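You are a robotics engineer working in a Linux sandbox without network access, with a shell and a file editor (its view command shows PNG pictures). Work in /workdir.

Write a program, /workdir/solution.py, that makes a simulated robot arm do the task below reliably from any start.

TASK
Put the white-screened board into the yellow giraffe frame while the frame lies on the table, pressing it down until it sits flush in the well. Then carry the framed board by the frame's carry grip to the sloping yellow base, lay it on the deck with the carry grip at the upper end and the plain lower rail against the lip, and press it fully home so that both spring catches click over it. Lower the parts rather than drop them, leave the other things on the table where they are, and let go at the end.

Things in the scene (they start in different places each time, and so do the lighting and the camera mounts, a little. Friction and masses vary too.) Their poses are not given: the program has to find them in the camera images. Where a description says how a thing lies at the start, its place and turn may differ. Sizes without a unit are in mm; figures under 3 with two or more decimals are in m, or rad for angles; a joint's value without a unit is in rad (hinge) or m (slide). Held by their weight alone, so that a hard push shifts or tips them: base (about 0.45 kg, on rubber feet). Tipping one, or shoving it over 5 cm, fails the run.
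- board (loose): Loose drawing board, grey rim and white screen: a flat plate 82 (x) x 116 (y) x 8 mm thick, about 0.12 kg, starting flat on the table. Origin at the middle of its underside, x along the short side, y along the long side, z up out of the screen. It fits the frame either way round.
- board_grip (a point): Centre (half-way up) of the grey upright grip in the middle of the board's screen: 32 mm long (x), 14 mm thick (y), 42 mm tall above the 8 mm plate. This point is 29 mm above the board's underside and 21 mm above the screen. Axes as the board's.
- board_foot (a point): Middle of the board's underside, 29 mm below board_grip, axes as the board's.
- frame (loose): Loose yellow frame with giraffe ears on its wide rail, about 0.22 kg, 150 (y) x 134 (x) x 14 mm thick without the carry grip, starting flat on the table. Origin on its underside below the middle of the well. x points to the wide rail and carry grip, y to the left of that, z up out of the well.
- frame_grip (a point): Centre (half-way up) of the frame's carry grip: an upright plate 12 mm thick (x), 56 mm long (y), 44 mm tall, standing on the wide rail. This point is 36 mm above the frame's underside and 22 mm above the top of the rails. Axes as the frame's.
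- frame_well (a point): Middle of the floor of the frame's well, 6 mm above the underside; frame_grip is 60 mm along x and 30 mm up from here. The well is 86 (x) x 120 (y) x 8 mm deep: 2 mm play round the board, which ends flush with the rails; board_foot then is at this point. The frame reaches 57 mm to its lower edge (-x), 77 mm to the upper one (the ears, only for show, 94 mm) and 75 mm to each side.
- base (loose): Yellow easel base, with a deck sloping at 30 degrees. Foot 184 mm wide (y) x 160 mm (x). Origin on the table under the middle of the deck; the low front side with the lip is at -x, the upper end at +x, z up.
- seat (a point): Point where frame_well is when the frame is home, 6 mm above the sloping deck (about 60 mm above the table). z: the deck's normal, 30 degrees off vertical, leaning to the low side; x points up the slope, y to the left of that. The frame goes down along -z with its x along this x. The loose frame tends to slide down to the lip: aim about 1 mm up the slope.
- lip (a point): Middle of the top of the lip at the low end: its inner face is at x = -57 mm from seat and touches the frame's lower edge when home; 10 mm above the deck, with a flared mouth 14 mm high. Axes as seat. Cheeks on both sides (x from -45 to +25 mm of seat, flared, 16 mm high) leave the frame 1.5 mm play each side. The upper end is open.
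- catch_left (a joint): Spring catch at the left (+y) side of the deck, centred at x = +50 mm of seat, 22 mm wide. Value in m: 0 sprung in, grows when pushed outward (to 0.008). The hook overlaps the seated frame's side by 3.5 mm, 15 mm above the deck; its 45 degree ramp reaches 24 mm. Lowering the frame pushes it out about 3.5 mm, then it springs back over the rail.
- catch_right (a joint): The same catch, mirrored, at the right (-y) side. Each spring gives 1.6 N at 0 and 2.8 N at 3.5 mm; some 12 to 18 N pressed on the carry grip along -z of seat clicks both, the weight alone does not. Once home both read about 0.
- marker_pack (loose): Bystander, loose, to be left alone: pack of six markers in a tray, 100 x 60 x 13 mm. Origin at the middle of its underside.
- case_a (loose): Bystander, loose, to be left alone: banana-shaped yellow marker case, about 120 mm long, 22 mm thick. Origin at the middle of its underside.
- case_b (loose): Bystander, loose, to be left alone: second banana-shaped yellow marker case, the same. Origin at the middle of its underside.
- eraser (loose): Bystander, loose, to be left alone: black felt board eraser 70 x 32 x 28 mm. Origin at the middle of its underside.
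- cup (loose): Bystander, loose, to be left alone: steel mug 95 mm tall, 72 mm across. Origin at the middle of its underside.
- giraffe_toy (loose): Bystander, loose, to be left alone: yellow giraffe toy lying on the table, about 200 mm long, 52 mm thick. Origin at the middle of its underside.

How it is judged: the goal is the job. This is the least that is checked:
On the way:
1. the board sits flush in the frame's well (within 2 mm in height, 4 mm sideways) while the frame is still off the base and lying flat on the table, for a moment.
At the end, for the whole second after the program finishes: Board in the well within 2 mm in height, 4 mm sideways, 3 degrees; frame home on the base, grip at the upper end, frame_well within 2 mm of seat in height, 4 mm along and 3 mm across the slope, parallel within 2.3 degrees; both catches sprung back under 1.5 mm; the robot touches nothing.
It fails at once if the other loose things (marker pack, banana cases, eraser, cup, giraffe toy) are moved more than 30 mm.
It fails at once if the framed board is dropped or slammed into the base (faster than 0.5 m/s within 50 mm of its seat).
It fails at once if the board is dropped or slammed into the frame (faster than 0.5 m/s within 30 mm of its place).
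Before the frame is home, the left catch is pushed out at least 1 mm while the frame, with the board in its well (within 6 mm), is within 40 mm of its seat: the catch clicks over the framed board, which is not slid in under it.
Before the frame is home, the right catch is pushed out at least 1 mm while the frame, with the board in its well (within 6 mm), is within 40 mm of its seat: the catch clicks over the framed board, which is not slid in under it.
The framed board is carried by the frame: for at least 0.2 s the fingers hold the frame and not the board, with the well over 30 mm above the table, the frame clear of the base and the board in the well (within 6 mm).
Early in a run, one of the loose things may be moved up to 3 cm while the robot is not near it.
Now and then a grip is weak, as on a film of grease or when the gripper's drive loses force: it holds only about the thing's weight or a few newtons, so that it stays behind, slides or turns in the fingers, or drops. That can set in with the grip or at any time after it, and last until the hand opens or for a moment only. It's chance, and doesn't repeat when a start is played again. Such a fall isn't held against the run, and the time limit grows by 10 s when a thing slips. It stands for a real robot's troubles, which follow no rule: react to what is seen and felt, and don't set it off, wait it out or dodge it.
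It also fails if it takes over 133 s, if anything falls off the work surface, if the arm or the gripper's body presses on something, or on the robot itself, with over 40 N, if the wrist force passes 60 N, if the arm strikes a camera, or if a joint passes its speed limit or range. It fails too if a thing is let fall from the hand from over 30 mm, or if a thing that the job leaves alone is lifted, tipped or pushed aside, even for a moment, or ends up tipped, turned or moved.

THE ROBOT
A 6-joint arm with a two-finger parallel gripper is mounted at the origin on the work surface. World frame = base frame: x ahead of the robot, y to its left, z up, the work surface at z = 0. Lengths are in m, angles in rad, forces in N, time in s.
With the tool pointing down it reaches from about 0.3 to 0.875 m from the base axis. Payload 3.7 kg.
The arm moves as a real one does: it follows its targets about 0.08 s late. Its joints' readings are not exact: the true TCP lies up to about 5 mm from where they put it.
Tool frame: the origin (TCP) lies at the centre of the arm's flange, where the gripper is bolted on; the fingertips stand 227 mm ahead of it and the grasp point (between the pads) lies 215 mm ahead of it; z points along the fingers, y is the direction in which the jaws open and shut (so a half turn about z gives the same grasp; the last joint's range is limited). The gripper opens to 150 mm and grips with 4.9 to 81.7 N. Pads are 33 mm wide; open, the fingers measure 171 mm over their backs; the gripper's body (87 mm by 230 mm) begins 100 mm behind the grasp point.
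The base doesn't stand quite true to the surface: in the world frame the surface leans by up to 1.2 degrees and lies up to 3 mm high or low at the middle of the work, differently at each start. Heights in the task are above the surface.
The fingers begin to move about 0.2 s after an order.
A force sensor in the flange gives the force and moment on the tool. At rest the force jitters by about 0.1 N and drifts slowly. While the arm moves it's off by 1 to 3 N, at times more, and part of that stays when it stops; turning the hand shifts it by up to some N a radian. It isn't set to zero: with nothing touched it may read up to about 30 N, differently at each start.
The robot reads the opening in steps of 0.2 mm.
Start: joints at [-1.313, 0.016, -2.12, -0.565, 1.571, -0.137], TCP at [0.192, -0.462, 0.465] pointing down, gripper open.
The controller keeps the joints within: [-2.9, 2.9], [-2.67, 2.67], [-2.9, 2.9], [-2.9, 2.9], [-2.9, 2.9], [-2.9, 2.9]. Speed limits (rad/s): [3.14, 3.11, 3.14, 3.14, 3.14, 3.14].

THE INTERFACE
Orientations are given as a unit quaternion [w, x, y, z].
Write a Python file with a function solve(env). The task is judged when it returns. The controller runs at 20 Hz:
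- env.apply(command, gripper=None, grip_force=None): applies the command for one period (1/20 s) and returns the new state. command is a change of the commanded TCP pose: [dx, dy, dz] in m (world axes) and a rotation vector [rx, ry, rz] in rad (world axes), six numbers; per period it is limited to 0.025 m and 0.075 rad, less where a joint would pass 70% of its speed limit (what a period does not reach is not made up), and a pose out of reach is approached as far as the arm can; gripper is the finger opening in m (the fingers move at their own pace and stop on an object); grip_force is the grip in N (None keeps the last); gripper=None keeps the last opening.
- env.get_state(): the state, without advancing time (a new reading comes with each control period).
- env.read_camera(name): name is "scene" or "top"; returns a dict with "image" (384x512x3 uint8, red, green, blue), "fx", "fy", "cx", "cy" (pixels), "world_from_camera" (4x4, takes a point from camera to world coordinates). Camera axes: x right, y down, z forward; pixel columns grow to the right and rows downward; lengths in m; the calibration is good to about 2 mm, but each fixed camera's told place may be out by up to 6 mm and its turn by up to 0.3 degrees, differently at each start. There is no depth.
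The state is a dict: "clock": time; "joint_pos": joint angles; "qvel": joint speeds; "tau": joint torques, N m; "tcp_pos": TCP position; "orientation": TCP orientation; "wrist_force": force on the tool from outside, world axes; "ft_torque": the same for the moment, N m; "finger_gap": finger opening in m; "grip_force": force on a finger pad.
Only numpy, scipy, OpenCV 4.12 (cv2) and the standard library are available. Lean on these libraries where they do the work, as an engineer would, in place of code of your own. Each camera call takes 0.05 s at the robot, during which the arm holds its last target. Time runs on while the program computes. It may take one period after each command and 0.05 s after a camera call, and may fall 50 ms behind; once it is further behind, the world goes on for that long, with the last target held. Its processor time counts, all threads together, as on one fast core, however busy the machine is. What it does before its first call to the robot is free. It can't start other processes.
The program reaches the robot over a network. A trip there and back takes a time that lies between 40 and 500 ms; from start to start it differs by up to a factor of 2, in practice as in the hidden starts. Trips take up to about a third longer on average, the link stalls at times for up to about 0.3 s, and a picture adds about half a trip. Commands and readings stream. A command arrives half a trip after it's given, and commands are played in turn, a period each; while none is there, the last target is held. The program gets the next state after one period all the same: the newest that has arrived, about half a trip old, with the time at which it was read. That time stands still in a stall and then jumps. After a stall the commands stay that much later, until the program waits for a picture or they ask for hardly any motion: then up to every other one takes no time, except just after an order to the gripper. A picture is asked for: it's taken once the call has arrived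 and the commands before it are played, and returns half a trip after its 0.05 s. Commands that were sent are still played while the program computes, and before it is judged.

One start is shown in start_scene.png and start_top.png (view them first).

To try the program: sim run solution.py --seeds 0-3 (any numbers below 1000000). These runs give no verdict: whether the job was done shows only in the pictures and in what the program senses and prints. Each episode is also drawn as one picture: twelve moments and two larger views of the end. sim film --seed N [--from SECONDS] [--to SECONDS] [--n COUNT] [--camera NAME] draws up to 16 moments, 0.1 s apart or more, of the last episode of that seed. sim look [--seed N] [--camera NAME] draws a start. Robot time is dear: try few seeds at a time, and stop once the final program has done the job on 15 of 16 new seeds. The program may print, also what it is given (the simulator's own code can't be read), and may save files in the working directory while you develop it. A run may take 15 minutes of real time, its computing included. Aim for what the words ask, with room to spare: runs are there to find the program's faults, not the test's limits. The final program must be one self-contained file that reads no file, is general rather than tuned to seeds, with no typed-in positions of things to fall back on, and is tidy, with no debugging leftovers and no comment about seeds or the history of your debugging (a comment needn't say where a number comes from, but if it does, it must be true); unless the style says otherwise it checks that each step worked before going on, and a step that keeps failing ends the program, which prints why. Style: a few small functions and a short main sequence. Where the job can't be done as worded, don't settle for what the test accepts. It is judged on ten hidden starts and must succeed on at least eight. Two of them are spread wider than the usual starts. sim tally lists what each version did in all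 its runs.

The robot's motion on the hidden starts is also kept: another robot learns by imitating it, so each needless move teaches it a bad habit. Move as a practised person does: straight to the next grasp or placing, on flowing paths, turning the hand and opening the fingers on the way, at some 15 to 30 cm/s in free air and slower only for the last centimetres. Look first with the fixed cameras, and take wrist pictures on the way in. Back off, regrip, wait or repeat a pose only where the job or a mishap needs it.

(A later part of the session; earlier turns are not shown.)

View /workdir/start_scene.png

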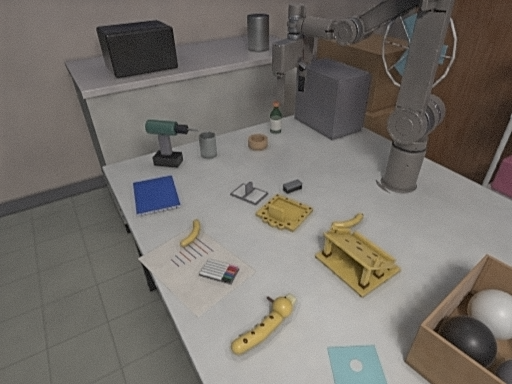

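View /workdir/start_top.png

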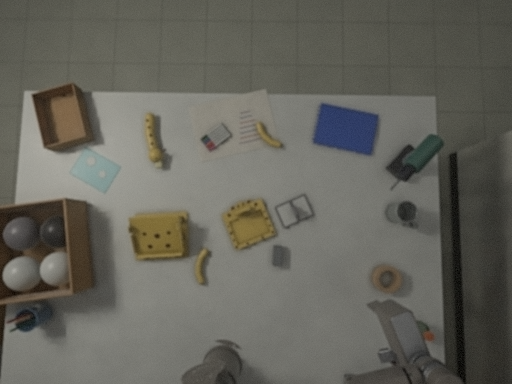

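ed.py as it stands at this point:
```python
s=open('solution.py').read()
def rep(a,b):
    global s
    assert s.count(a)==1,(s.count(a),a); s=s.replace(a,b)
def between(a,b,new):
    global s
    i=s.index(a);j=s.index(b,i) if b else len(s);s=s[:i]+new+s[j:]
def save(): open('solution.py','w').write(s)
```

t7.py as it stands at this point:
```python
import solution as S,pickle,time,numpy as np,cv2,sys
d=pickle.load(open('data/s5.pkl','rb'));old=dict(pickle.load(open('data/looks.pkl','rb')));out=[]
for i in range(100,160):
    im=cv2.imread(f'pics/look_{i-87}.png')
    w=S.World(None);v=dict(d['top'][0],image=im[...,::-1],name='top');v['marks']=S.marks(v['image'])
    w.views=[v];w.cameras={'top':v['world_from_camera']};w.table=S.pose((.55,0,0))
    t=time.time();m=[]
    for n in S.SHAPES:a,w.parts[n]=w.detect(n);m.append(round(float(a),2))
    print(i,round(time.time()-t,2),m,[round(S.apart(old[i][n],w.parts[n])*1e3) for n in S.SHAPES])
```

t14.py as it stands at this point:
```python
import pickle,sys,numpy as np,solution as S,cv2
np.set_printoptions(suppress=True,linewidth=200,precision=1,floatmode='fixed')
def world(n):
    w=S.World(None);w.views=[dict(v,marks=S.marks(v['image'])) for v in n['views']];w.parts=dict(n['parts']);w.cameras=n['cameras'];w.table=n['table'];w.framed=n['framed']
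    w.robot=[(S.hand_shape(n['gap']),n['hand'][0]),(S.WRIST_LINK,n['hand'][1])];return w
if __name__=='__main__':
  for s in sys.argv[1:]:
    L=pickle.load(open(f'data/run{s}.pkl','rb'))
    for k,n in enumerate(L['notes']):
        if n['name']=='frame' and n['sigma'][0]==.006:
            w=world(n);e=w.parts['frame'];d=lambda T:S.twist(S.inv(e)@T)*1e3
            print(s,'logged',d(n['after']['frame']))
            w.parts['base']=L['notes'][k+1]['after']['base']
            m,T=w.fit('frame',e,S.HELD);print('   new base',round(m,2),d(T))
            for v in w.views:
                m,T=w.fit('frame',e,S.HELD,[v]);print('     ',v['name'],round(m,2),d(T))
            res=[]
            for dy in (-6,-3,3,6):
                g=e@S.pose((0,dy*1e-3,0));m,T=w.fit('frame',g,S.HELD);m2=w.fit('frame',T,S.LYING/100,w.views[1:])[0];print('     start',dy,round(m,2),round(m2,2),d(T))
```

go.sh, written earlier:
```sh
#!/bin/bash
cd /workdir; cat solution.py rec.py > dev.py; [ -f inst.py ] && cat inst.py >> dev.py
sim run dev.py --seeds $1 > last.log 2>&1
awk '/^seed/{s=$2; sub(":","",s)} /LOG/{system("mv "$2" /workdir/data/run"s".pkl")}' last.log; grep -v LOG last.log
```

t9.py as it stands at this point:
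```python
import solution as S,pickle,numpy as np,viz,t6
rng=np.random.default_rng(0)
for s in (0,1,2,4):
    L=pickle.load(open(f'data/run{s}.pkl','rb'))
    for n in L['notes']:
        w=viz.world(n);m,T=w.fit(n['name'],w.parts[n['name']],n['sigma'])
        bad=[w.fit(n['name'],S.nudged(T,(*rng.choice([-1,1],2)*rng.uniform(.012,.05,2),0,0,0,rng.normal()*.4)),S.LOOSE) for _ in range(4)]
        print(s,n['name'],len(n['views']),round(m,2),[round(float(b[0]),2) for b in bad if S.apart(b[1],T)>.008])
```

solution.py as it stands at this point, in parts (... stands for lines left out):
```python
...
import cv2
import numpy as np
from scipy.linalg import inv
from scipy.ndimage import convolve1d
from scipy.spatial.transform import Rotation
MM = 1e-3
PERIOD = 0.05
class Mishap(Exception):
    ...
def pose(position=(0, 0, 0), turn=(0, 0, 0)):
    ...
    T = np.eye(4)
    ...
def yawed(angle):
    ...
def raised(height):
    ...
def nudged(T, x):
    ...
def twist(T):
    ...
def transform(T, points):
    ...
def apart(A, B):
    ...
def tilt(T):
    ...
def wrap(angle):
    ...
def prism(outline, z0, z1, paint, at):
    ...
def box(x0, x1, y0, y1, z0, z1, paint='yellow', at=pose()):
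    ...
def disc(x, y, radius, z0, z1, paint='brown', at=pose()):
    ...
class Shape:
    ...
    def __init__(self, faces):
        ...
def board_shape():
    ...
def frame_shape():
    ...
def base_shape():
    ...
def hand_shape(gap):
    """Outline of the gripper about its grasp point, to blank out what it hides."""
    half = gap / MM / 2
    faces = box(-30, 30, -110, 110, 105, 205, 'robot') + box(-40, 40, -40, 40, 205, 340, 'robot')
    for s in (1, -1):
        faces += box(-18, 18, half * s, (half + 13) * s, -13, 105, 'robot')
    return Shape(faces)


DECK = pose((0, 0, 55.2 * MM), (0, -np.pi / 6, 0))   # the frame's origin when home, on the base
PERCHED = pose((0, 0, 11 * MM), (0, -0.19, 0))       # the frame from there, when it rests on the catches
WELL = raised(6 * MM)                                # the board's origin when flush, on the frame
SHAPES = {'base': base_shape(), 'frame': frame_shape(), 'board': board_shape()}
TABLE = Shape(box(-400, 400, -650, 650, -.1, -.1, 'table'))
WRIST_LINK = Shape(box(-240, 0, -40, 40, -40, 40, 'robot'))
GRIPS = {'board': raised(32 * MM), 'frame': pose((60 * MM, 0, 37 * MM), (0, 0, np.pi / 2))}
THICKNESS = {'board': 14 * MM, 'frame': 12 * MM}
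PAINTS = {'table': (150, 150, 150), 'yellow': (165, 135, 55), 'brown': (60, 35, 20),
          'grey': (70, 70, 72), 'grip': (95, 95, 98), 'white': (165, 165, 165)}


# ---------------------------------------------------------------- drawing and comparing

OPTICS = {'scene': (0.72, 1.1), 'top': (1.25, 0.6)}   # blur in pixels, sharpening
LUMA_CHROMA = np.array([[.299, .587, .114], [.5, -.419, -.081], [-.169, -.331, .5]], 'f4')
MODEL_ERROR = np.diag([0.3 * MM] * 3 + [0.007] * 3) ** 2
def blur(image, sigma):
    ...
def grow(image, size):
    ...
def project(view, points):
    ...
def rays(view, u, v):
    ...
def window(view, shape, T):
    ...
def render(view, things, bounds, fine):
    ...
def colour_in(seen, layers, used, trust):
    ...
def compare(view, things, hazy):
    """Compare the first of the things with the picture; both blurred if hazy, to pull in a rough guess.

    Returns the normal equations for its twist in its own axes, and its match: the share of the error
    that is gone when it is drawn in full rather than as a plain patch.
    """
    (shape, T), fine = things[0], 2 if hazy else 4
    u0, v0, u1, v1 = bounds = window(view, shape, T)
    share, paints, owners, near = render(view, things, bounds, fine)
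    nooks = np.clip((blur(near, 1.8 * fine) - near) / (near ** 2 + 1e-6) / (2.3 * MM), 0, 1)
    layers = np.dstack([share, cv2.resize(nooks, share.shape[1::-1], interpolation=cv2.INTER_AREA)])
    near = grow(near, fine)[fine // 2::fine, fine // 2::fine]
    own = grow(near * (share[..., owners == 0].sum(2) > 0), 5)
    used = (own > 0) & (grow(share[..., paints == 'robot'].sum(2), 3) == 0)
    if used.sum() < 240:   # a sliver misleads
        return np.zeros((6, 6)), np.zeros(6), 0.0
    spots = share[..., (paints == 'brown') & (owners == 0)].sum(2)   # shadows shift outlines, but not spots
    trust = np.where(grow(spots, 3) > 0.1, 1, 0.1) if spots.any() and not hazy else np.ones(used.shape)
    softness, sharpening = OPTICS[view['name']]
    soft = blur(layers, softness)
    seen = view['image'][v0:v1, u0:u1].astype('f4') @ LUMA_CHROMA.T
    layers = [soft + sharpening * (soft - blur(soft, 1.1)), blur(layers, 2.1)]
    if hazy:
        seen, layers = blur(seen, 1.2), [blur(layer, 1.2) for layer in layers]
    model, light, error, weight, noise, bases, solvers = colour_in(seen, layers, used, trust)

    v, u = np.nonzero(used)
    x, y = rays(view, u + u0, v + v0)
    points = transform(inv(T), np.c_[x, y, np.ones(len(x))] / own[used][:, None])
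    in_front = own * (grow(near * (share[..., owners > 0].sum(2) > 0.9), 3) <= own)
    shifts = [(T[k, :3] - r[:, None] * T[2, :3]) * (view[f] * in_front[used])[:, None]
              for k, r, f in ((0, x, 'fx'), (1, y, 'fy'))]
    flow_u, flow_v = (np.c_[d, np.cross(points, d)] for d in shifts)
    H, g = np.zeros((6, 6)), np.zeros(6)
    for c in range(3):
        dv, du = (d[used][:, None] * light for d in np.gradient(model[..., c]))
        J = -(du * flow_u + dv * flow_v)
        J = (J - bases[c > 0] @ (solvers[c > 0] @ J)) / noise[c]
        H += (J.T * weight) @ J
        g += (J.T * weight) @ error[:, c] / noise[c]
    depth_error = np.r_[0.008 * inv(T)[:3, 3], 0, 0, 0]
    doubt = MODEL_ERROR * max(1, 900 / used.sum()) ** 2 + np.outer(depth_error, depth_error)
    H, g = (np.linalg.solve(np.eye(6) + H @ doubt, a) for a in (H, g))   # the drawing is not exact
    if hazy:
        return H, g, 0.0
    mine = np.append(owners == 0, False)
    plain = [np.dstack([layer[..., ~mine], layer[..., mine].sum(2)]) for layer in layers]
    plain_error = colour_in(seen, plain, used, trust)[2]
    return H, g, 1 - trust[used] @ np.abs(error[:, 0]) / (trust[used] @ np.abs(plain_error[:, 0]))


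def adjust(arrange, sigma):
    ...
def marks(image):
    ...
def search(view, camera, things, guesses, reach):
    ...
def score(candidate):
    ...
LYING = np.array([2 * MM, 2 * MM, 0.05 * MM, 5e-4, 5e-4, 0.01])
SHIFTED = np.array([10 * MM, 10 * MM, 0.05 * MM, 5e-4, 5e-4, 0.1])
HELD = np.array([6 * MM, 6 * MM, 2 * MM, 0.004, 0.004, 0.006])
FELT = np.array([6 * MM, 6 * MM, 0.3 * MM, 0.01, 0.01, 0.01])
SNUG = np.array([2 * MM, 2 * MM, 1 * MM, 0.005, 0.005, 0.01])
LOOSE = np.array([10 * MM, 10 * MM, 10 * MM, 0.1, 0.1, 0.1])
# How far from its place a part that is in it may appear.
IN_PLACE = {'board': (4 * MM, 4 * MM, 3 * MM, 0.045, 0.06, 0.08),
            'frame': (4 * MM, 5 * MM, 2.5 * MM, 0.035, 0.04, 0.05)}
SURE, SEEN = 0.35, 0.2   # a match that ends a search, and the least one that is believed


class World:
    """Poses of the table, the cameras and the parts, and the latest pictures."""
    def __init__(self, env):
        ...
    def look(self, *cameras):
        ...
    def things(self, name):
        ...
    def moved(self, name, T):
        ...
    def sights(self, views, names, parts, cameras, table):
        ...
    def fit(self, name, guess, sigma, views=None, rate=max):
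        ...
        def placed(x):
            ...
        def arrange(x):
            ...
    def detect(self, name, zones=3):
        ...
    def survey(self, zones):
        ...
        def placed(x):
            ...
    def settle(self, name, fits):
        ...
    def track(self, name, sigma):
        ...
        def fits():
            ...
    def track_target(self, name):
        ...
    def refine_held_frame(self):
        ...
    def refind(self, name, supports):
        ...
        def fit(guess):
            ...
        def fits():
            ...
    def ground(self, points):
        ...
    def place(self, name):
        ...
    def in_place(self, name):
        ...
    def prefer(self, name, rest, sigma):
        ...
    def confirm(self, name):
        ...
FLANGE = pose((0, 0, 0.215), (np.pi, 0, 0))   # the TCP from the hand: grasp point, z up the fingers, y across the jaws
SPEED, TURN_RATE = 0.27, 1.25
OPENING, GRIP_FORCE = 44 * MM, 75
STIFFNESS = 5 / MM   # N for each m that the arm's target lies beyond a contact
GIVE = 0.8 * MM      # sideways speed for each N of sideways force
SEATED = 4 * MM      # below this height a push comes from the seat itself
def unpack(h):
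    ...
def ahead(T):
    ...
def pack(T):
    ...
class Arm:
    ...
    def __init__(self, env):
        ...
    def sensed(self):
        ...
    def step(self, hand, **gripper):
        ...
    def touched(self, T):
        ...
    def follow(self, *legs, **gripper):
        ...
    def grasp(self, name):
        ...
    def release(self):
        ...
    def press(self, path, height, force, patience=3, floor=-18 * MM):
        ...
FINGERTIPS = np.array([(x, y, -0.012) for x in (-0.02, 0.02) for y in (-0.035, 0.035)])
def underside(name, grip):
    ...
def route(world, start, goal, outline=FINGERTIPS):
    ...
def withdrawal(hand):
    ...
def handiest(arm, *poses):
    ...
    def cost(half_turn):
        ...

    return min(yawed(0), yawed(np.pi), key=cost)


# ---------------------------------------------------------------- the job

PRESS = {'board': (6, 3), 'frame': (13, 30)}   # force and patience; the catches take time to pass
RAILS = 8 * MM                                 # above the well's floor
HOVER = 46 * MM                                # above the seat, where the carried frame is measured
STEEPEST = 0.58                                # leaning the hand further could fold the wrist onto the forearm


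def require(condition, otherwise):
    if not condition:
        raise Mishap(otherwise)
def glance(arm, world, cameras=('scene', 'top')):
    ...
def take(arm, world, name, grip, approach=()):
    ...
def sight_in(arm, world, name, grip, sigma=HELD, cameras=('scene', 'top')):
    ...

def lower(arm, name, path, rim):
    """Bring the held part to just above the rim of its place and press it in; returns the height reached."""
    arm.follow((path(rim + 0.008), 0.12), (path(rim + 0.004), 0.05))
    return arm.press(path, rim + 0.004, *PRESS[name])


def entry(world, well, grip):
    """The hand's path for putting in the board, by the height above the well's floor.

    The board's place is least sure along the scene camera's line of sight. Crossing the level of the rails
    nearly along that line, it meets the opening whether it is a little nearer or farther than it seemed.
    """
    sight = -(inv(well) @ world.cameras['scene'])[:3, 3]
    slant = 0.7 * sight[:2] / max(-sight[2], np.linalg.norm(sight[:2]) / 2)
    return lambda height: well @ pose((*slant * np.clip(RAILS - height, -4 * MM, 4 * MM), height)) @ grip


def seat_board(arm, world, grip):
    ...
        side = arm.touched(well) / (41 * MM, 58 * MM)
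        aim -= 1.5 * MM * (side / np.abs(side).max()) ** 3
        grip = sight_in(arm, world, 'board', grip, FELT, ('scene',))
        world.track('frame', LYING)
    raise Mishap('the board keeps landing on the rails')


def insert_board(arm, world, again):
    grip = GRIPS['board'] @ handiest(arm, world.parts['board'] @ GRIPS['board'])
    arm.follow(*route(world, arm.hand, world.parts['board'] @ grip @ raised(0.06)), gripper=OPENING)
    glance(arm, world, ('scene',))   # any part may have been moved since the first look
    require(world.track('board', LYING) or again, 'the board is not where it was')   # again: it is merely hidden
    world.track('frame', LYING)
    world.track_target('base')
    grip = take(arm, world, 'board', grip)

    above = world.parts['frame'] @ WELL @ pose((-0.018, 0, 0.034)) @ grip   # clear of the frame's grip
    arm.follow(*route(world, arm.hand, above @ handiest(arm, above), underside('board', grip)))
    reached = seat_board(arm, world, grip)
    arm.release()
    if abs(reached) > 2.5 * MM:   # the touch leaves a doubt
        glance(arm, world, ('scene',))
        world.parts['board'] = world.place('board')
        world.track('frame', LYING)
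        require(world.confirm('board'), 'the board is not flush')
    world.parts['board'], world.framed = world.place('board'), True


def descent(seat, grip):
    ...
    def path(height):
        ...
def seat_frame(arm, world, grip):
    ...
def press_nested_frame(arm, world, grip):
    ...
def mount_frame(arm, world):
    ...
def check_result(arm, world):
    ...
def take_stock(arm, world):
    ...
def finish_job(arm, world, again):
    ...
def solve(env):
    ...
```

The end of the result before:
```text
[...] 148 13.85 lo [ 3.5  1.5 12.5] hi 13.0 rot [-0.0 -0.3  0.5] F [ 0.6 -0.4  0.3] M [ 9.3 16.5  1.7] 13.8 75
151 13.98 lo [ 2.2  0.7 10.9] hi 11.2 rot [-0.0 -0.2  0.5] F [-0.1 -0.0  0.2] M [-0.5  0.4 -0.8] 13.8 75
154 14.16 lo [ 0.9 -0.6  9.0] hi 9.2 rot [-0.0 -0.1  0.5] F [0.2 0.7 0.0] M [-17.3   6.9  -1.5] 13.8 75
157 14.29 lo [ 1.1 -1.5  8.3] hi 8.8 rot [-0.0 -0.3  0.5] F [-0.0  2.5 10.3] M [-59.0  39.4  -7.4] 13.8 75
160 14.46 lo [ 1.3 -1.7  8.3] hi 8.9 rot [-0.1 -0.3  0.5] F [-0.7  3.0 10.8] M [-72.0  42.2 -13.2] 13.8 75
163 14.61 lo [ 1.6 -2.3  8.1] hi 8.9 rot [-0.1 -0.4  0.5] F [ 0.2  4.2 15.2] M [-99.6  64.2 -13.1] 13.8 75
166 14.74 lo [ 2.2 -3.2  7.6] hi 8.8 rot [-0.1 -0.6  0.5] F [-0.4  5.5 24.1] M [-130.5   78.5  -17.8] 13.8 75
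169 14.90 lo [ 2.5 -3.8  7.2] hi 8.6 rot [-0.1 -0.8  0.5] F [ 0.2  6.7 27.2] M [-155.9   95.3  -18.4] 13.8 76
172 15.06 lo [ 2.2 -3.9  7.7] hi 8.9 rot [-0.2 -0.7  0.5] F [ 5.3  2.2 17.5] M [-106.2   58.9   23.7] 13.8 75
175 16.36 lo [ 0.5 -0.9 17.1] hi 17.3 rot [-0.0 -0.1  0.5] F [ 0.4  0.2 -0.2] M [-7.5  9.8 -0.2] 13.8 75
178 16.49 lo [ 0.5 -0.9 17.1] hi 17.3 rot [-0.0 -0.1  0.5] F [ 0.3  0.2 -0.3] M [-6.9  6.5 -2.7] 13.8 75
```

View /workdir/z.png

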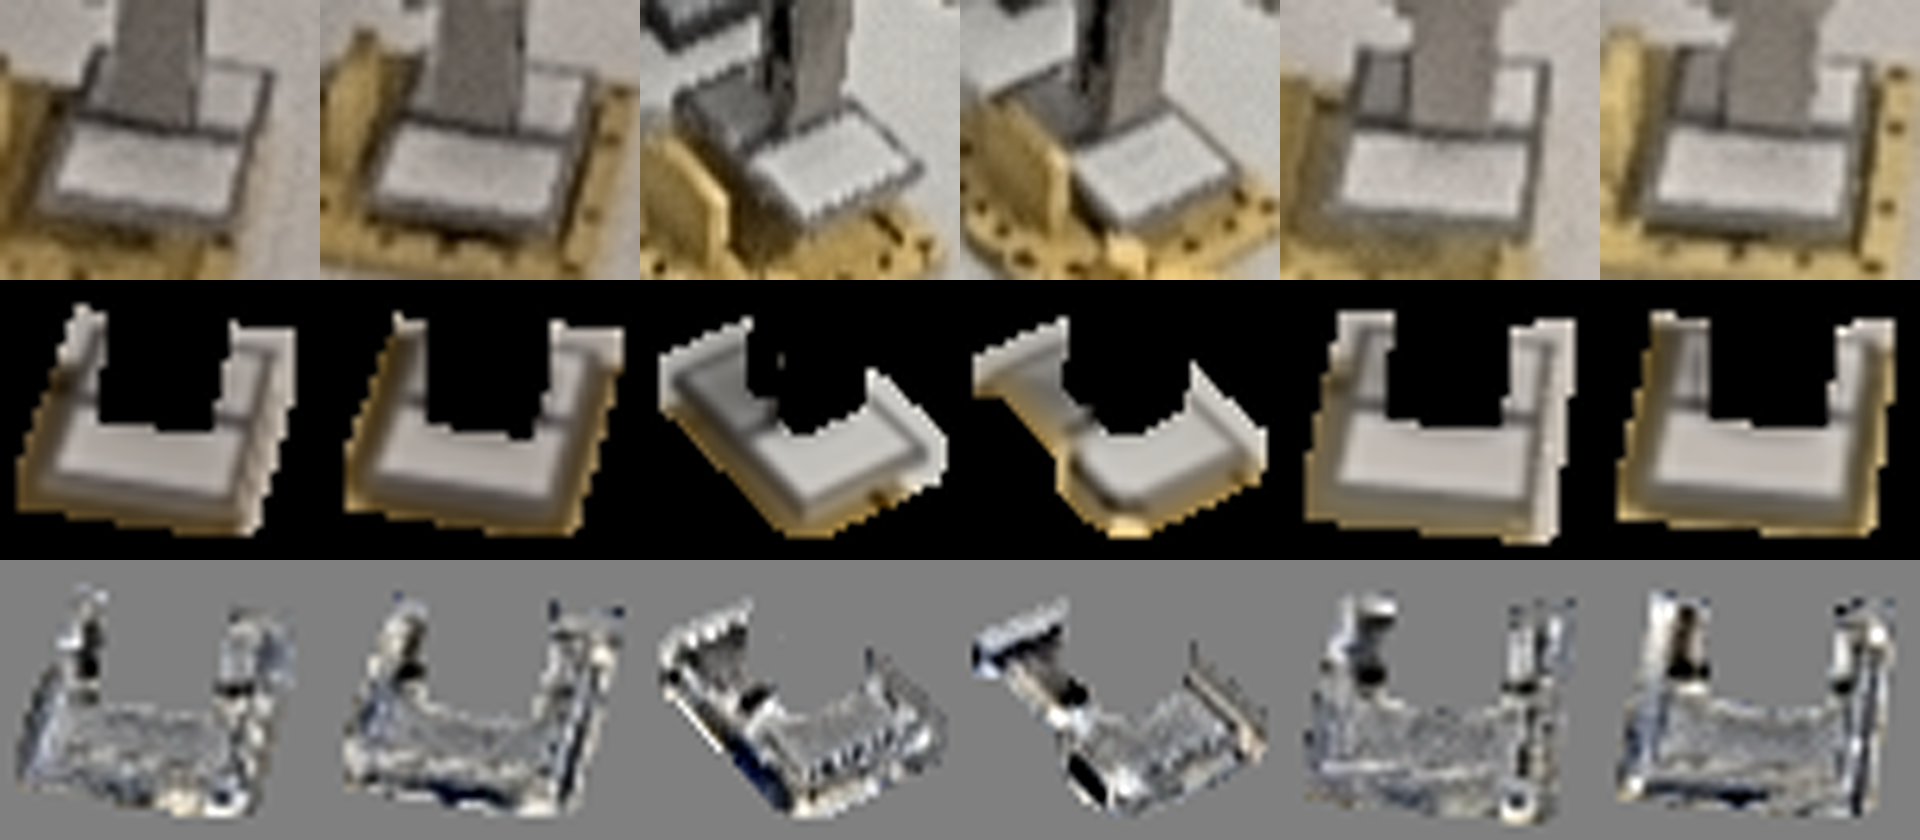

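```bash
cd /workdir && export OMP_NUM_THREADS=1 OPENBLAS_NUM_THREADS=1; cat > t20.py <<'E'
import pickle,sys,numpy as np,types
from scipy.spatial.transform import Rotation as R
np.set_printoptions(suppress=True,linewidth=250,precision=1,floatmode='fixed')
src0=open('solution.py').read()
def load(reps):
    s=src0
    for a,b in reps: assert a in s,a; s=s.replace(a,b)
    S=types.ModuleType('S');exec(s,S.__dict__);return S
S=load([])
def world(S,n):
    w=S.World(None);w.views=n['views'][:1];w.parts=dict(n['parts']);w.cameras=n['cameras'];w.table=n['table'];w.framed=False
    w.robot=[(S.hand_shape(n['gap']),n['hand'][0]),(S.WRIST_LINK,n['hand'][1])];return w
# every look at the held board with the touch that followed it
cases=[]
for s in [5,6,7,8,9,10,11,12,13,14,15,17,18,19,20,21,22,23,24,130,300,303,304,307]:
    L=pickle.load(open(f'data/run{s}.pkl','rb'));st=L['steps'];F0=None
    for k,n in enumerate(L['notes']):
        if n['name']=='board' and n['sigma'][0]==.006:
            i0=[i for i,c,v in L['pics'] if v['image'] is n['views'][0]['image']][0]
            fr=[m for m in L['notes'][:k] if m['name']=='frame' and len(m['views'])==1][0]['after']['frame'];well=fr@S.WELL
            B=n['after']['board'];G=S.inv(n['hand'][0])@B;r=st[i0][2];Ts=[];Fz=[]
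            for x in st[i0:i0+130]:
                x=x[2];Ts.append(S.inv(well)@S.pose(x['tcp_pos'],R.from_quat(np.roll(x['orientation'],-1)).as_rotvec())@S.inv(S.FLANGE)@G);Fz.append(x['wrist_force'][2]-r['wrist_force'][2])
            j=next(j for j in range(20,128) if min(Fz[j:j+3])>3.5);z=Ts[j][2,3];hit=z<.0055
            jj=j+int(np.argmax(Fz[j:j+12]));x=st[i0+jj][2];f=x['wrist_force']-r['wrist_force'];M=x['ft_torque']-r['ft_torque']+np.cross(x['tcp_pos']-well[:3,3],f)
            side=np.cross(well[:3,2],M)@well[:3,:2]/f[2]/(.041,.058)
            dz=z-(0 if hit else .008)-.0004
            jc=j-2 if not hit else next(j for j in range(128) if Ts[j][2,3]-dz<.008)
            cases.append((s,n,S.raised(-dz)@B,well,Ts[jc][:2,3],hit,side,B))
def run(tag,reps):
    V=load(reps);loss=0;row=[];est={}
    for s,n,g,well,at,hit,side,B in cases:
        w=world(V,n);w.parts['frame']=well@S.inv(S.WELL);m,T=w.fit('board',g,V.FELT)
        e=(at+(T-B)[:3,3]@well[:3,:2])*1e3
        if hit: v=max(0,np.abs(e).max()-2)
        else: v=max(0,2-max(e[a]*np.sign(side[a]) for a in (0,1) if abs(side[a])>.7*abs(side).max()))
        loss+=v*v;row.append(v)
        if tag=='base':print(s,'hit' if hit else 'MISS',e,side if not hit else '',round(m,2))
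    print(tag,'loss %.1f'%loss,np.array(row))
tr="    trust = np.where(grow(spots, 3) > 0.1, 1, 0.1) if spots.any() and not hazy else np.ones(used.shape)\n"
def white(g,lo): return [(tr,tr+f"    wh = share[..., (paints == 'white') & (owners == 0)].sum(2)\n    if wh.any() and not hazy: trust = np.where(grow(wh, {g}) > 0.1, 1, {lo})\n")]
tip=[("(half + 13) * s, -13, 105","(half + 13) * s, -9, 105")]
nog=[("(grow(share[..., paints == 'robot'].sum(2), 3) == 0)","(share[..., paints == 'robot'].sum(2) == 0)")]
if __name__=='__main__':
  run('base',[]);run('w3',white(3,.1));run('w1',white(1,.1));run('w3 0',white(3,.01));run('nog',nog);run('w3 nog',white(3,.1)+nog);run('w3 nog tip',white(3,.1)+nog+tip)
E
python3 t20.py
```

```text
5 hit [ 0.4 -0.3]  0.68
6 MISS [0.7 0.5] [ 0.7 -1.1] 0.4
7 hit [ 0.8 -0.0]  0.49
8 hit [ 2.3 -0.5]  0.43
9 hit [ 2.1 -1.6]  0.62
10 MISS [1.6 1.4] [ 0.2 -0.2] 0.48
11 MISS [3.4 2.1] [ 0.5 -0.3] 0.51
11 hit [0.8 0.6]  0.61
12 hit [-0.7  2.0]  0.57
13 hit [-0.0 -0.1]  0.64
14 hit [ 0.7 -0.1]  0.58
15 hit [ 0.1 -0.2]  0.52
17 MISS [1.9 0.1] [1.6 0.2] 0.44
18 MISS [-1.1 -0.4] [ 0.5 -0.9] 0.47
18 hit [-1.0  2.0]  0.47
19 hit [-1.3 -0.4]  0.43
20 hit [-2.2 -1.9]  0.55
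21 hit [0.9 0.0]  0.46
22 hit [-1.4  1.9]  0.44
23 MISS [ 0.8 -0.8] [ 1.1 -0.1] 0.42
23 hit [-0.9 -0.1]  0.55
24 hit [-0.2 -2.0]  0.52
130 hit [ 2.1 -0.4]  0.42
300 MISS [0.7 0.4] [ 1.1 -0.2] 0.5
300 hit [ 0.2 -3.1]  0.5
303 MISS [1.0 0.1] [-0.8 -0.9] 0.33
303 MISS [0.9 1.1] [1.0 0.7] 0.3
303 hit [-1.4 -0.3]  0.34
304 MISS [0.7 0.1] [-0.9 -0.7] 0.51
307 MISS [0.7 1.1] [ 0.8 -0.2] 0.52
307 hit [-0.6 -0.3]  0.5
base loss 24.3 [0.0 2.5 0.0 0.3 0.1 0.4 0.0 0.0 0.0 0.0 0.0 0.0 0.1 1.6 0.0 0.0 0.2 0.0 0.0 1.2 0.0 0.0 0.1 1.3 1.1 2.1 0.9 0.0 2.1 1.3 0.0]
w3 loss 20.2 [0.0 1.8 0.0 0.0 0.0 0.0 0.0 0.0 0.0 0.0 0.0 0.0 0.1 0.8 0.8 0.0 0.0 0.0 0.2 0.8 0.0 0.0 0.0 1.3 1.4 2.0 0.8 0.3 2.3 1.2 0.0]
w1 loss 20.2 [0.0 1.6 0.0 0.1 0.1 0.0 0.1 0.0 0.1 0.0 0.0 0.0 0.0 1.7 0.6 0.0 0.1 0.0 0.4 0.7 0.3 0.0 0.2 1.4 1.7 1.0 1.2 0.0 2.2 1.0 0.5]
w3 0 loss 18.3 [0.0 1.6 0.0 0.0 0.0 0.0 0.1 0.0 0.0 0.0 0.0 0.0 0.0 0.8 1.0 0.0 0.0 0.0 0.3 0.8 0.0 0.0 0.0 1.2 1.6 1.7 0.6 0.4 2.2 1.1 0.0]
nog loss 26.7 [0.0 2.4 0.0 0.0 0.2 0.3 0.0 0.0 0.0 0.0 0.0 0.0 0.1 1.6 0.2 0.0 0.2 0.0 0.0 1.2 0.0 0.1 0.0 1.3 1.7 2.0 1.5 0.0 2.1 1.2 0.0]
w3 nog loss 21.3 [0.0 1.7 0.0 0.0 0.0 0.0 0.0 0.0 0.0 0.0 0.0 0.0 0.0 0.8 1.0 0.0 0.1 0.0 0.2 1.0 0.0 0.0 0.0 1.3 1.8 1.9 0.9 0.6 2.2 1.1 0.0]
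w3 nog tip loss 23.4 [0.0 1.7 0.0 0.0 0.0 0.1 0.0 0.0 0.0 0.0 0.0 0.0 0.0 1.8 0.7 0.0 0.1 0.0 0.1 1.0 0.0 0.0 0.1 1.2 1.7 1.9 1.0 0.7 2.2 1.1 0.0]
```

```bash
cd /workdir && export OMP_NUM_THREADS=1 OPENBLAS_NUM_THREADS=1; cat > t21.py <<'E'
from t20 import *
for tag,reps in (('base',[]),('w3',white(3,.03))):
    V=load(reps);E=[]
    for s,n,g,well,at,hit,side,B in cases:
        w=world(V,n);w.parts['frame']=well@S.inv(S.WELL);m,T=w.fit('board',g,V.FELT)
        u=(well[:3,3]-n['cameras']['scene'][:3,3])@well[:3,:2];u/=np.linalg.norm(u)
        E.append(((at+(T-B)[:3,3]@well[:3,:2])*1e3,hit,side,u))
    def loss(f):
        l=0
        for e,hit,side,u in E:
            e=e+f(u)
            l+=(max(0,np.abs(e).max()-1.8) if hit else max(0,1.8-max(e[a]*np.sign(side[a]) for a in (0,1) if abs(side[a])>.7*abs(side).max())))**2
        return l
    r=(-1,-.5,0,.5,1,1.5)
    print(tag,'frame x',np.array([loss(lambda u:np.array([b,0])) for b in r]),'y',np.array([loss(lambda u:np.array([0,b])) for b in r]))
    print(' away',np.array([loss(lambda u:b*u) for b in r]),'left',np.array([loss(lambda u:b*np.array([-u[1],u[0]])) for b in r]))
for s in [12,13,14,15,17,19,21,22,23,24,300,303,304,307]:
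    L=pickle.load(open(f'data/run{s}.pkl','rb'));st=L['steps']
    n=[n for n in L['notes'] if n['name']=='board' and n['sigma'][0]==.006][0]
    i0=[i for i,c,v in L['pics'] if v['image'] is n['views'][0]['image']][0]
    p=st[0][2]['tcp_pos'].copy();Q=R.from_quat(np.roll(st[0][2]['orientation'],-1));d=[]
    for c,k,x in st:
        p=p+c[:3];Q=R.from_rotvec(c[3:])*Q
        d.append((p+Q.apply([0,0,.245]),x['tcp_pos']+R.from_quat(np.roll(x['orientation'],-1)).apply([0,0,.245])))
    d=np.array(d);j=next(j for j in range(i0,i0+100) if d[j,1,2]<d[i0,1,2]-.0225)
    jc=next(j for j in range(i0,i0+100) if d[j,0,2]-d[i0,0,2]<-.0225)
    print(s,'hover',(d[i0,1]-d[i0,0])*1e3,'rim',(d[j,1]-d[jc,0])*1e3)
E
python3 t21.py
```

```text
base frame x [32.8 25.2 20.5 19.5 21.8 27.7] y [16.4 16.5 20.5 28.7 38.8 49.3]
 away [35.1 25.3 20.5 21.0 25.5 33.6] left [28.8 25.4 20.5 18.2 19.2 24.5]
w3 frame x [25.7 19.2 16.9 15.5 17.2 21.2] y [17.1 14.5 16.9 20.9 27.1 36.3]
 away [25.3 18.6 16.9 19.6 26.8 38.5] left [22.8 18.5 16.9 14.5 15.4 18.4]
12 hover [ 0.1 -0.2  0.3] rim [-0.4  0.1  0.3]
13 hover [ 0.4 -0.6  0.9] rim [ 0.5 -0.4  0.8]
14 hover [-0.4 -0.3  0.8] rim [-0.2 -0.7  0.3]
15 hover [-0.1 -0.2  0.4] rim [-0.3  0.3  0.6]
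17 hover [0.2 0.2 0.9] rim [0.7 0.2 0.7]
19 hover [ 0.3 -0.1  0.5] rim [-0.5  0.3  0.6]
21 hover [ 0.1 -0.6  0.8] rim [-0.4 -1.0  0.6]
22 hover [0.0 0.1 0.6] rim [-1.0 -0.1 -0.1]
23 hover [ 0.4 -0.5  0.7] rim [ 1.0 -0.6  0.7]
24 hover [ 0.3 -0.4  0.9] rim [ 0.6 -0.6  0.8]
300 hover [ 0.3 -0.4  0.9] rim [-0.1  0.1  0.6]
303 hover [ 0.5 -0.3  0.6] rim [0.2 0.6 0.7]
304 hover [ 0.4 -0.2  0.6] rim [-0.1  0.4  0.3]
307 hover [ 0.4 -0.5  0.8] rim [ 0.9 -0.9  0.8]
```

```bash
cd /workdir && export OMP_NUM_THREADS=1 OPENBLAS_NUM_THREADS=1; cp solution.py v_entry.py; python3 - <<'E'
from ed import *
rep('''    spots = share[..., (paints == 'brown') & (owners == 0)].sum(2)   # shadows shift outlines, but not spots
''','''    painted = np.isin(paints, ('brown', 'white')) & (owners == 0)   # shadows shift outlines, but not spots or screen
    spots = share[..., painted].sum(2)
''')
save()
E
python3 t7.py | awk '{print $1,$5,$8}' | tr '\n' ';'; cat > t22.py <<'E'
from t14 import *
import v_entry as O
for s in (12,13,15,17,19,21,22,23,24,300,303,304,307):
    L=pickle.load(open(f'data/run{s}.pkl','rb'));row=[]
    for n in [n for n in L['notes'] if n['name']=='board'][:2]+L['notes'][-1:]:
        r=[]
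        for M in (O,S):
            w=world(n);w.__class__=M.World;w.parts=dict(n['after'])
            if n['name']=='board': m,T=w.fit('board',w.parts['board'],n['sigma']);r.append(round(float(m),2))
            else:
                ok=w.confirm('frame') and w.confirm('board');r.append((bool(ok),round(float(w.fit('board',w.parts['board'],S.SNUG)[0]),2)))
        row.append(r)
    print(s,row)
E
echo; python3 t22.py
```

```text
100 0.59] 0];101 0.63] 0];102 0.67] 0];103 0.56] 1];104 0.58] 0];105 0.65] 0];106 0.65] 0];107 0.62] 0];108 0.5] 1];109 0.69] 0];110 0.61] 0];111 0.74] 1];112 0.65] 1];113 0.74] 1];114 0.59] 1];115 0.55] 0];116 0.56] 0];117 0.71] 0];118 0.6] 0];119 0.6] 0];120 0.62] 0];121 0.66] 1];122 0.61] 0];123 0.61] 0];124 0.57] 0];125 0.62] 0];126 0.6] 0];127 0.61] 0];128 0.67] 0];129 0.76] 0];130 0.59] 679];131 0.57] 0];132 0.67] 0];133 0.66] 0];134 0.52] 0];135 0.68] 1];136 0.54] 0];137 0.64] 0];138 0.64] 1];139 0.58] 0];140 0.51] 1];141 0.67] 1];142 0.54] 0];143 0.66] 0];144 0.69] 0];145 0.57] 0];146 0.52] 0];147 0.68] 0];148 0.6] 0];149 0.56] 0];150 0.63] 0];151 0.73] 0];152 0.62] 1];153 0.61] 0];154 0.64] 0];155 0.65] 0];156 0.64] 0];157 0.72] 0];158 0.74] 0];159 0.59] 0];
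12 [[0.64, 0.71], [0.55, 0.64], [(True, 0.46), (True, 0.56)]]
13 [[0.73, 0.76], [0.64, 0.75], [(True, 0.53), (True, 0.68)]]
15 [[0.68, 0.71], [0.52, 0.64], [(True, 0.5), (True, 0.5)]]
17 [[0.62, 0.63], [0.63, 0.72], [(True, 0.52), (True, 0.66)]]
19 [[0.59, 0.63], [0.43, 0.61], [(True, 0.5), (True, 0.61)]]
21 [[0.58, 0.63], [0.46, 0.6], [(True, 0.53), (True, 0.65)]]
22 [[0.61, 0.65], [0.44, 0.56], [(True, 0.59), (True, 0.67)]]
23 [[0.57, 0.6], [0.4, 0.57], [(True, 0.69), (True, 0.71)]]
24 [[0.55, 0.57], [0.52, 0.71], [(True, 0.45), (True, 0.6)]]
300 [[0.65, 0.67], [0.5, 0.63], [(True, 0.69), (True, 0.7)]]
303 [[0.56, 0.6], [0.32, 0.52], [(True, 0.52), (True, 0.65)]]
304 [[0.56, 0.59], [0.49, 0.65], [(True, 0.5), (True, 0.59)]]
307 [[0.71, 0.76], [0.51, 0.6], [(True, 0.56), (True, 0.67)]]
```

```bash
cd /workdir && export OMP_NUM_THREADS=1 OPENBLAS_NUM_THREADS=1; cat > t23.py <<'E'
from t14 import *
import v_entry as O
rng=np.random.default_rng(0)
for M in (O,S):
  rng=np.random.default_rng(0);bad=[];N=0;fm=[]
  for s in (8,9,12,13,15,17,19,21,22,23,24,300,303,304,307):
    L=pickle.load(open(f'data/run{s}.pkl','rb'));n=L['notes'][0]
    for k in range(10):
        w=world(n);w.__class__=M.World;T=n['after']['board'];a=rng.uniform(0,6.3);r=rng.uniform(.01,.03)
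        w.parts['board']=S.nudged(T,(r*np.cos(a),r*np.sin(a),0,0,0,0));ok=w.track('board',M.LYING);N+=1
        e=S.apart(T,w.parts['board'])*1e3
        if e>3 or not ok: bad.append((s,bool(ok),round(r*1e3),round(e)))
    w=world(n);w.__class__=M.World;fm.append(round(float(w.fit('board',w.place('board'),M.LOOSE)[0]),2))
  print(M.__name__,N,bad,'empty well',fm)
E
python3 t23.py
```

```text
v_entry 150 [] empty well [0.09, 0.05, 0.1, 0.04, 0.03, 0.01, 0.04, -0.01, 0.06, 0.12, 0.0, 0.01, 0.0, 0.03, 0.22]
solution 150 [] empty well [0.15, 0.19, 0.13, 0.08, 0.05, -0.0, 0.01, 0.01, 0.17, 0.02, -0.01, 0.06, 0.09, 0.06, 0.02]
```

```bash
cd /workdir && awk 'length>120{print FILENAME":"FNR": "length}' solution.py; grep -n "print(" solution.py; sim run solution.py --seeds 400-403 | grep -v drawn
```

```text
778:        print('The board landed on a rail.')
829:        print('The frame landed on a side of the base.')
903:        print('Stopped: cannot find the board, the frame and the base in both pictures.')
910:            print('Done: the framed board is home on the base.')
913:            print(f'Mishap: {mishap}.')
914:    print('Stopped: too many mishaps.')
seed 400: ran (38.57 s, 5.14 s of it while the program computed)
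  peaks (forces smoothed over 0.04 s; joint_speed as a share of its limit): {'wrist_N': 21.42, 'joint_speed': 0.38}
  printed:
    The board landed on a rail.
    Done: the framed board is home on the base.
seed 401: ran (31.17 s, 3.26 s of it while the program computed)
  peaks (forces smoothed over 0.04 s; joint_speed as a share of its limit): {'wrist_N': 40.88, 'joint_speed': 0.38}
  printed:
    Done: the framed board is home on the base.
seed 402: ran (45.63 s, 5.44 s of it while the program computed)
  peaks (forces smoothed over 0.04 s; joint_speed as a share of its limit): {'wrist_N': 24.28, 'joint_speed': 0.37}
  printed:
    The board landed on a rail.
    The board landed on a rail.
    Done: the framed board is home on the base.
seed 403: ran (38.75 s, 3.81 s of it while the program computed)
  peaks (forces smoothed over 0.04 s; joint_speed as a share of its limit): {'wrist_N': 24.82, 'joint_speed': 0.37}
  printed:
    The board landed on a rail.
    Done: the framed board is home on the base.
4 run
```

```bash
cd /workdir && export OMP_NUM_THREADS=1 OPENBLAS_NUM_THREADS=1; cp solution.py v_final2.py; python3 - <<'E'
from ed import *
between("def entry(","def insert_board",'''def corner_first(well, grip):
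    """The hand's path for putting in the board, by the height of the board's middle above the well's floor.

    One corner dips in well clear of the walls and slides up to them; then the board is laid flat.
    It is the corner farthest from the robot, so that the hand leans away from the arm.
    """
    corner = np.sign(well[:2, 3] @ well[:2, :2])

    def path(height):
        shift = np.interp(height / MM, (11, 12.5), (3, -4)) * MM * corner
        dip_x, dip_y = np.interp(height / MM, (3.5, 11), (0, 4)) * MM * corner / HALF_BOARD
        return well @ pose((*shift, height), (-dip_y, dip_x, 0)) @ grip

    return path


def feel_in(arm, world, grip):
    """Lower the board flat; each landing on a rail tells its height and the side that caught, for a better aim."""
    sigma, aim = HELD, np.zeros(2)
    for _ in range(4):
        grip = sight_in(arm, world, 'board', grip, sigma, ('scene',))
        world.track('frame', LYING)
        well = world.place('board') @ pose((*aim, 0))
        reached = lower(arm, 'board', lambda height: well @ raised(height) @ grip, RAILS)
        if reached < IN_WELL:
            return reached
        grip, sigma = raised(reached - RAILS) @ grip, FELT
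        arm.follow((well @ raised(2 * RAILS) @ grip, 0.06))
        side = arm.touched(well) / HALF_BOARD
        aim -= 1.5 * MM * (side / np.abs(side).max()) ** 3
    raise Mishap('the board keeps landing on the rails')


def seat_board(arm, world, grip):
    """Press the held board into the well; returns the height reached."""
    grip = sight_in(arm, world, 'board', grip)
    well = world.place('board')
    reached = lower(arm, 'board', corner_first(well, grip), 2 * RAILS)
    if reached < IN_WELL:
        return reached
    print('The board landed on a rail.')
    arm.follow((well @ raised(3 * RAILS) @ grip, 0.06))
    return feel_in(arm, world, grip)


''')
between("    if abs(reached) > 2.5 * MM:   # the touch","    world.parts['board'], world.framed",'''    glance(arm, world, ('scene',))   # the board may have nudged the frame
    world.parts['board'] = world.place('board')
    world.track('frame', LYING)
    require(abs(reached) < 2.5 * MM or world.confirm('board'), 'the board is not flush')
''')
rep("RAILS = 8 * MM                                 # above the well's floor\n","RAILS, IN_WELL = 8 * MM, 5.5 * MM              # above the well's floor; a board stopped below IN_WELL is inside\n")
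rep("THICKNESS = {","HALF_BOARD = np.array([41 * MM, 58 * MM])\nTHICKNESS = {")
rep("{'board': (4 * MM, 4 * MM, 3 * MM,","{'board': (5 * MM, 5 * MM, 3 * MM,")
rep("pose((-0.018, 0, 0.034))","pose((-0.018, 0, 0.036))")
save()
E
python3 - <<'E'
import solution as S,numpy as np
np.set_printoptions(precision=1,suppress=True)
w=S.pose((.5,.1,.006),(0,0,.7));p=S.corner_first(w,np.eye(4))
for h in (20,16,12.5,11,8,3.5,0): print(h,S.transform(S.inv(w)@p(h*1e-3),[(.041,-.058,0),(.041,.058,0),(-.041,.058,0)]).ravel()*1e3)
E
./go.sh 400,402,403,303 | grep -v "track base"
```

```text
20 [ 36.6 -53.7  12.   37.   62.   20.  -44.6  61.7  28. ]
16 [ 36.6 -53.7   8.   37.   62.   16.  -44.6  61.7  24. ]
12.5 [ 36.6 -53.7   4.5  37.   62.   12.5 -44.6  61.7  20.5]
11 [ 43.6 -60.7   3.   44.   55.   11.  -37.6  54.7  19. ]
8 [ 43.9 -60.9   3.2  44.   55.    8.  -37.9  54.9  12.8]
3.5 [ 44.  -61.    3.5  44.   55.    3.5 -38.   55.    3.5]
0 [ 44. -61.   0.  44.  55.   0. -38.  55.   0.]
seed 400: ran (36.13 s, 4.56 s of it while the program computed)
  peaks (forces smoothed over 0.04 s; joint_speed as a share of its limit): {'wrist_N': 20.37, 'joint_speed': 0.38}
  printed:
    6.9 #66   track board [0.72, 0.74] [ -9.  -16.1   0.    0.   -0.   -1.3]
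    6.9 #66   track frame [0.49] [ 0.3  0.2  0.  -0.  -0.  -1.6]
    12.7 #159   track board [0.71] [-1.  -0.2  0.8 -1.3  0.6  0. ]
    13.6 #159   track frame [0.29, 0.05, 0.05] [ 0.   0.2  0.  -0.  -0.  -1.5]
    16.9 #225 reached board 4.0
    18.1 #236   track frame [0.38, 0.41] [ -1.9   7.7   0.   -0.   -0.  -10. ]
    18.2 #236 error board [-0.1 -1.1  0.7 -0.  -0.1 -0.1]
    25.7 #360   track frame [0.43] [ 3.4 -6.8 -0.5 -0.3 -1.5 -3.3]
    31.5 #460 reached frame -0.6
    34.5 #487 error frame [ 1.   1.1 -1.1  7.6  2.6  9.5]
    34.6 #487 error board [  1.4   0.6   1.7   6.9   0.1 -11.4]
    34.6 #487 Done: the framed board is home on the base.
    qmin [-2.4511 -2.1023] peak 22.733096026092117
seed 402: ran (38.85 s, 4.13 s of it while the program computed)
  peaks (forces smoothed over 0.04 s; joint_speed as a share of its limit): {'wrist_N': 22.36, 'joint_speed': 0.37}
  printed:
    5.8 #51   track board [0.62] [-0.5  0.2 -0.   0.   0.  -2.3]
    5.9 #51   track frame [0.0, 0.08] [-0.  0.  0.  0.  0.  0.]
    11.8 #133   track board [0.59] [ 1.4  4.4  1.   0.3  1.  -1.7]
    12.3 #133   track frame [0.06, 0.42] [16.   9.6 -0.   0.   0.  -0.5]
    16.9 #221 reached board 0.2
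    18.4 #232   track frame [0.41, 0.41] [ -3.4  -4.7   0.   -0.1  -0.1 -10. ]
    26.6 #359   track frame [0.38] [ 1.8 -3.2 -1.4 -4.2 -1.6 -5.1]
    33.3 #473 reached frame -0.5
    37.2 #500 error frame [-0.1  0.8  0.1 -0.1 -1.3 -0.6]
    37.3 #500 error board [-1.6  0.1  0.7  5.5 -1.1  4.5]
    37.3 #500 Done: the framed board is home on the base.
    qmin [-2.5597 -1.9836] peak 22.437677956353866
seed 403: ran (38.14 s, 4.11 s of it while the program computed)
  peaks (forces smoothed over 0.04 s; joint_speed as a share of its limit): {'wrist_N': 26.82, 'joint_speed': 0.38}
  printed:
    7.4 #78   track board [0.72] [ 0.   0.2 -0.   0.  -0.   2.6]
    7.5 #78   track frame [0.46, 0.46] [-16.4  -7.5   0.   -0.    0.1  -1.1]
    14.4 #189   track board [0.68] [ 3.5 -5.4  0.5 -1.3 -0.3 -0.2]
    14.7 #189   track frame [0.41] [ 1.1  0.3  0.   0.  -0.   4.9]
    19.2 #278 reached board 0.7
    20.4 #289   track frame [0.38, 0.36] [ 1.2 -4.8  0.  -0.   0.1  4.9]
    27.2 #394   track frame [0.37] [ 3.5  3.4 -1.6  2.1 -1.8 -2.8]
    33.1 #497 reached frame -0.4
    36.4 #524 error frame [ 1.6  2.4 -0.5  4.  -1.   1. ]
    36.6 #524 error board [-1.  -0.9  1.6 -5.7 -1.4 -2.9]
    36.6 #524 Done: the framed board is home on the base.
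    qmin [-2.536  -2.1309] peak 26.19957988958792
seed 303: ran (48.18 s, 7.88 s of it while the program computed)
  peaks (forces smoothed over 0.04 s; joint_speed as a share of its limit): {'wrist_N': 37.74, 'joint_speed': 0.43}
  printed:
    5.4 #44   track board [0.6] [-0.1  0.1 -0.  -0.  -0.  -0.7]
    5.4 #44   track frame [0.44] [-0.1  0.2 -0.  -0.   0.  -0.2]
    8.5 #99 Mishap: the board slipped out of the fingers.
    16.5 #177   track board [0.59] [-0.3 -0.2  0.  -0.  -0.   0. ]
    16.5 #177   track frame [0.49] [-0.3  0.1 -0.   0.   0.  -0.5]
    22.0 #256   track board [0.49] [ 3.  -0.6 -0.7  3.1  1.3 -6.6]
    22.3 #256   track frame [0.38] [ 0.3  0.4  0.   0.   0.1 -5.2]
    26.5 #339 reached board 1.1
    27.8 #350   track frame [0.38, 0.39] [ 3.1 -4.2  0.   0.   0.1 -3.7]
    35.1 #449   track frame [0.33, -0.01, 0.02] [ 5.7  0.8 -4.6  1.8 -0.7  0.1]
    42.3 #563 reached frame -1.8
    46.4 #590 error frame [ 0.5  1.3 -0.  -4.9  4.  -4.4]
    46.6 #590 error board [-1.4 -1.2  0.5 -2.7 -0.2 -1.6]
    46.6 #590 Done: the framed board is home on the base.
    qmin [-2.653  -2.1714] peak 40.031233968397565
seed 303 drawn, picture: /workdir/pics/film_73_303.png
seed 400 drawn, picture: /workdir/pics/film_73_400.png
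seed 402 drawn, picture: /workdir/pics/film_73_402.png
seed 403 drawn, picture: /workdir/pics/film_73_403.png
4 run
```

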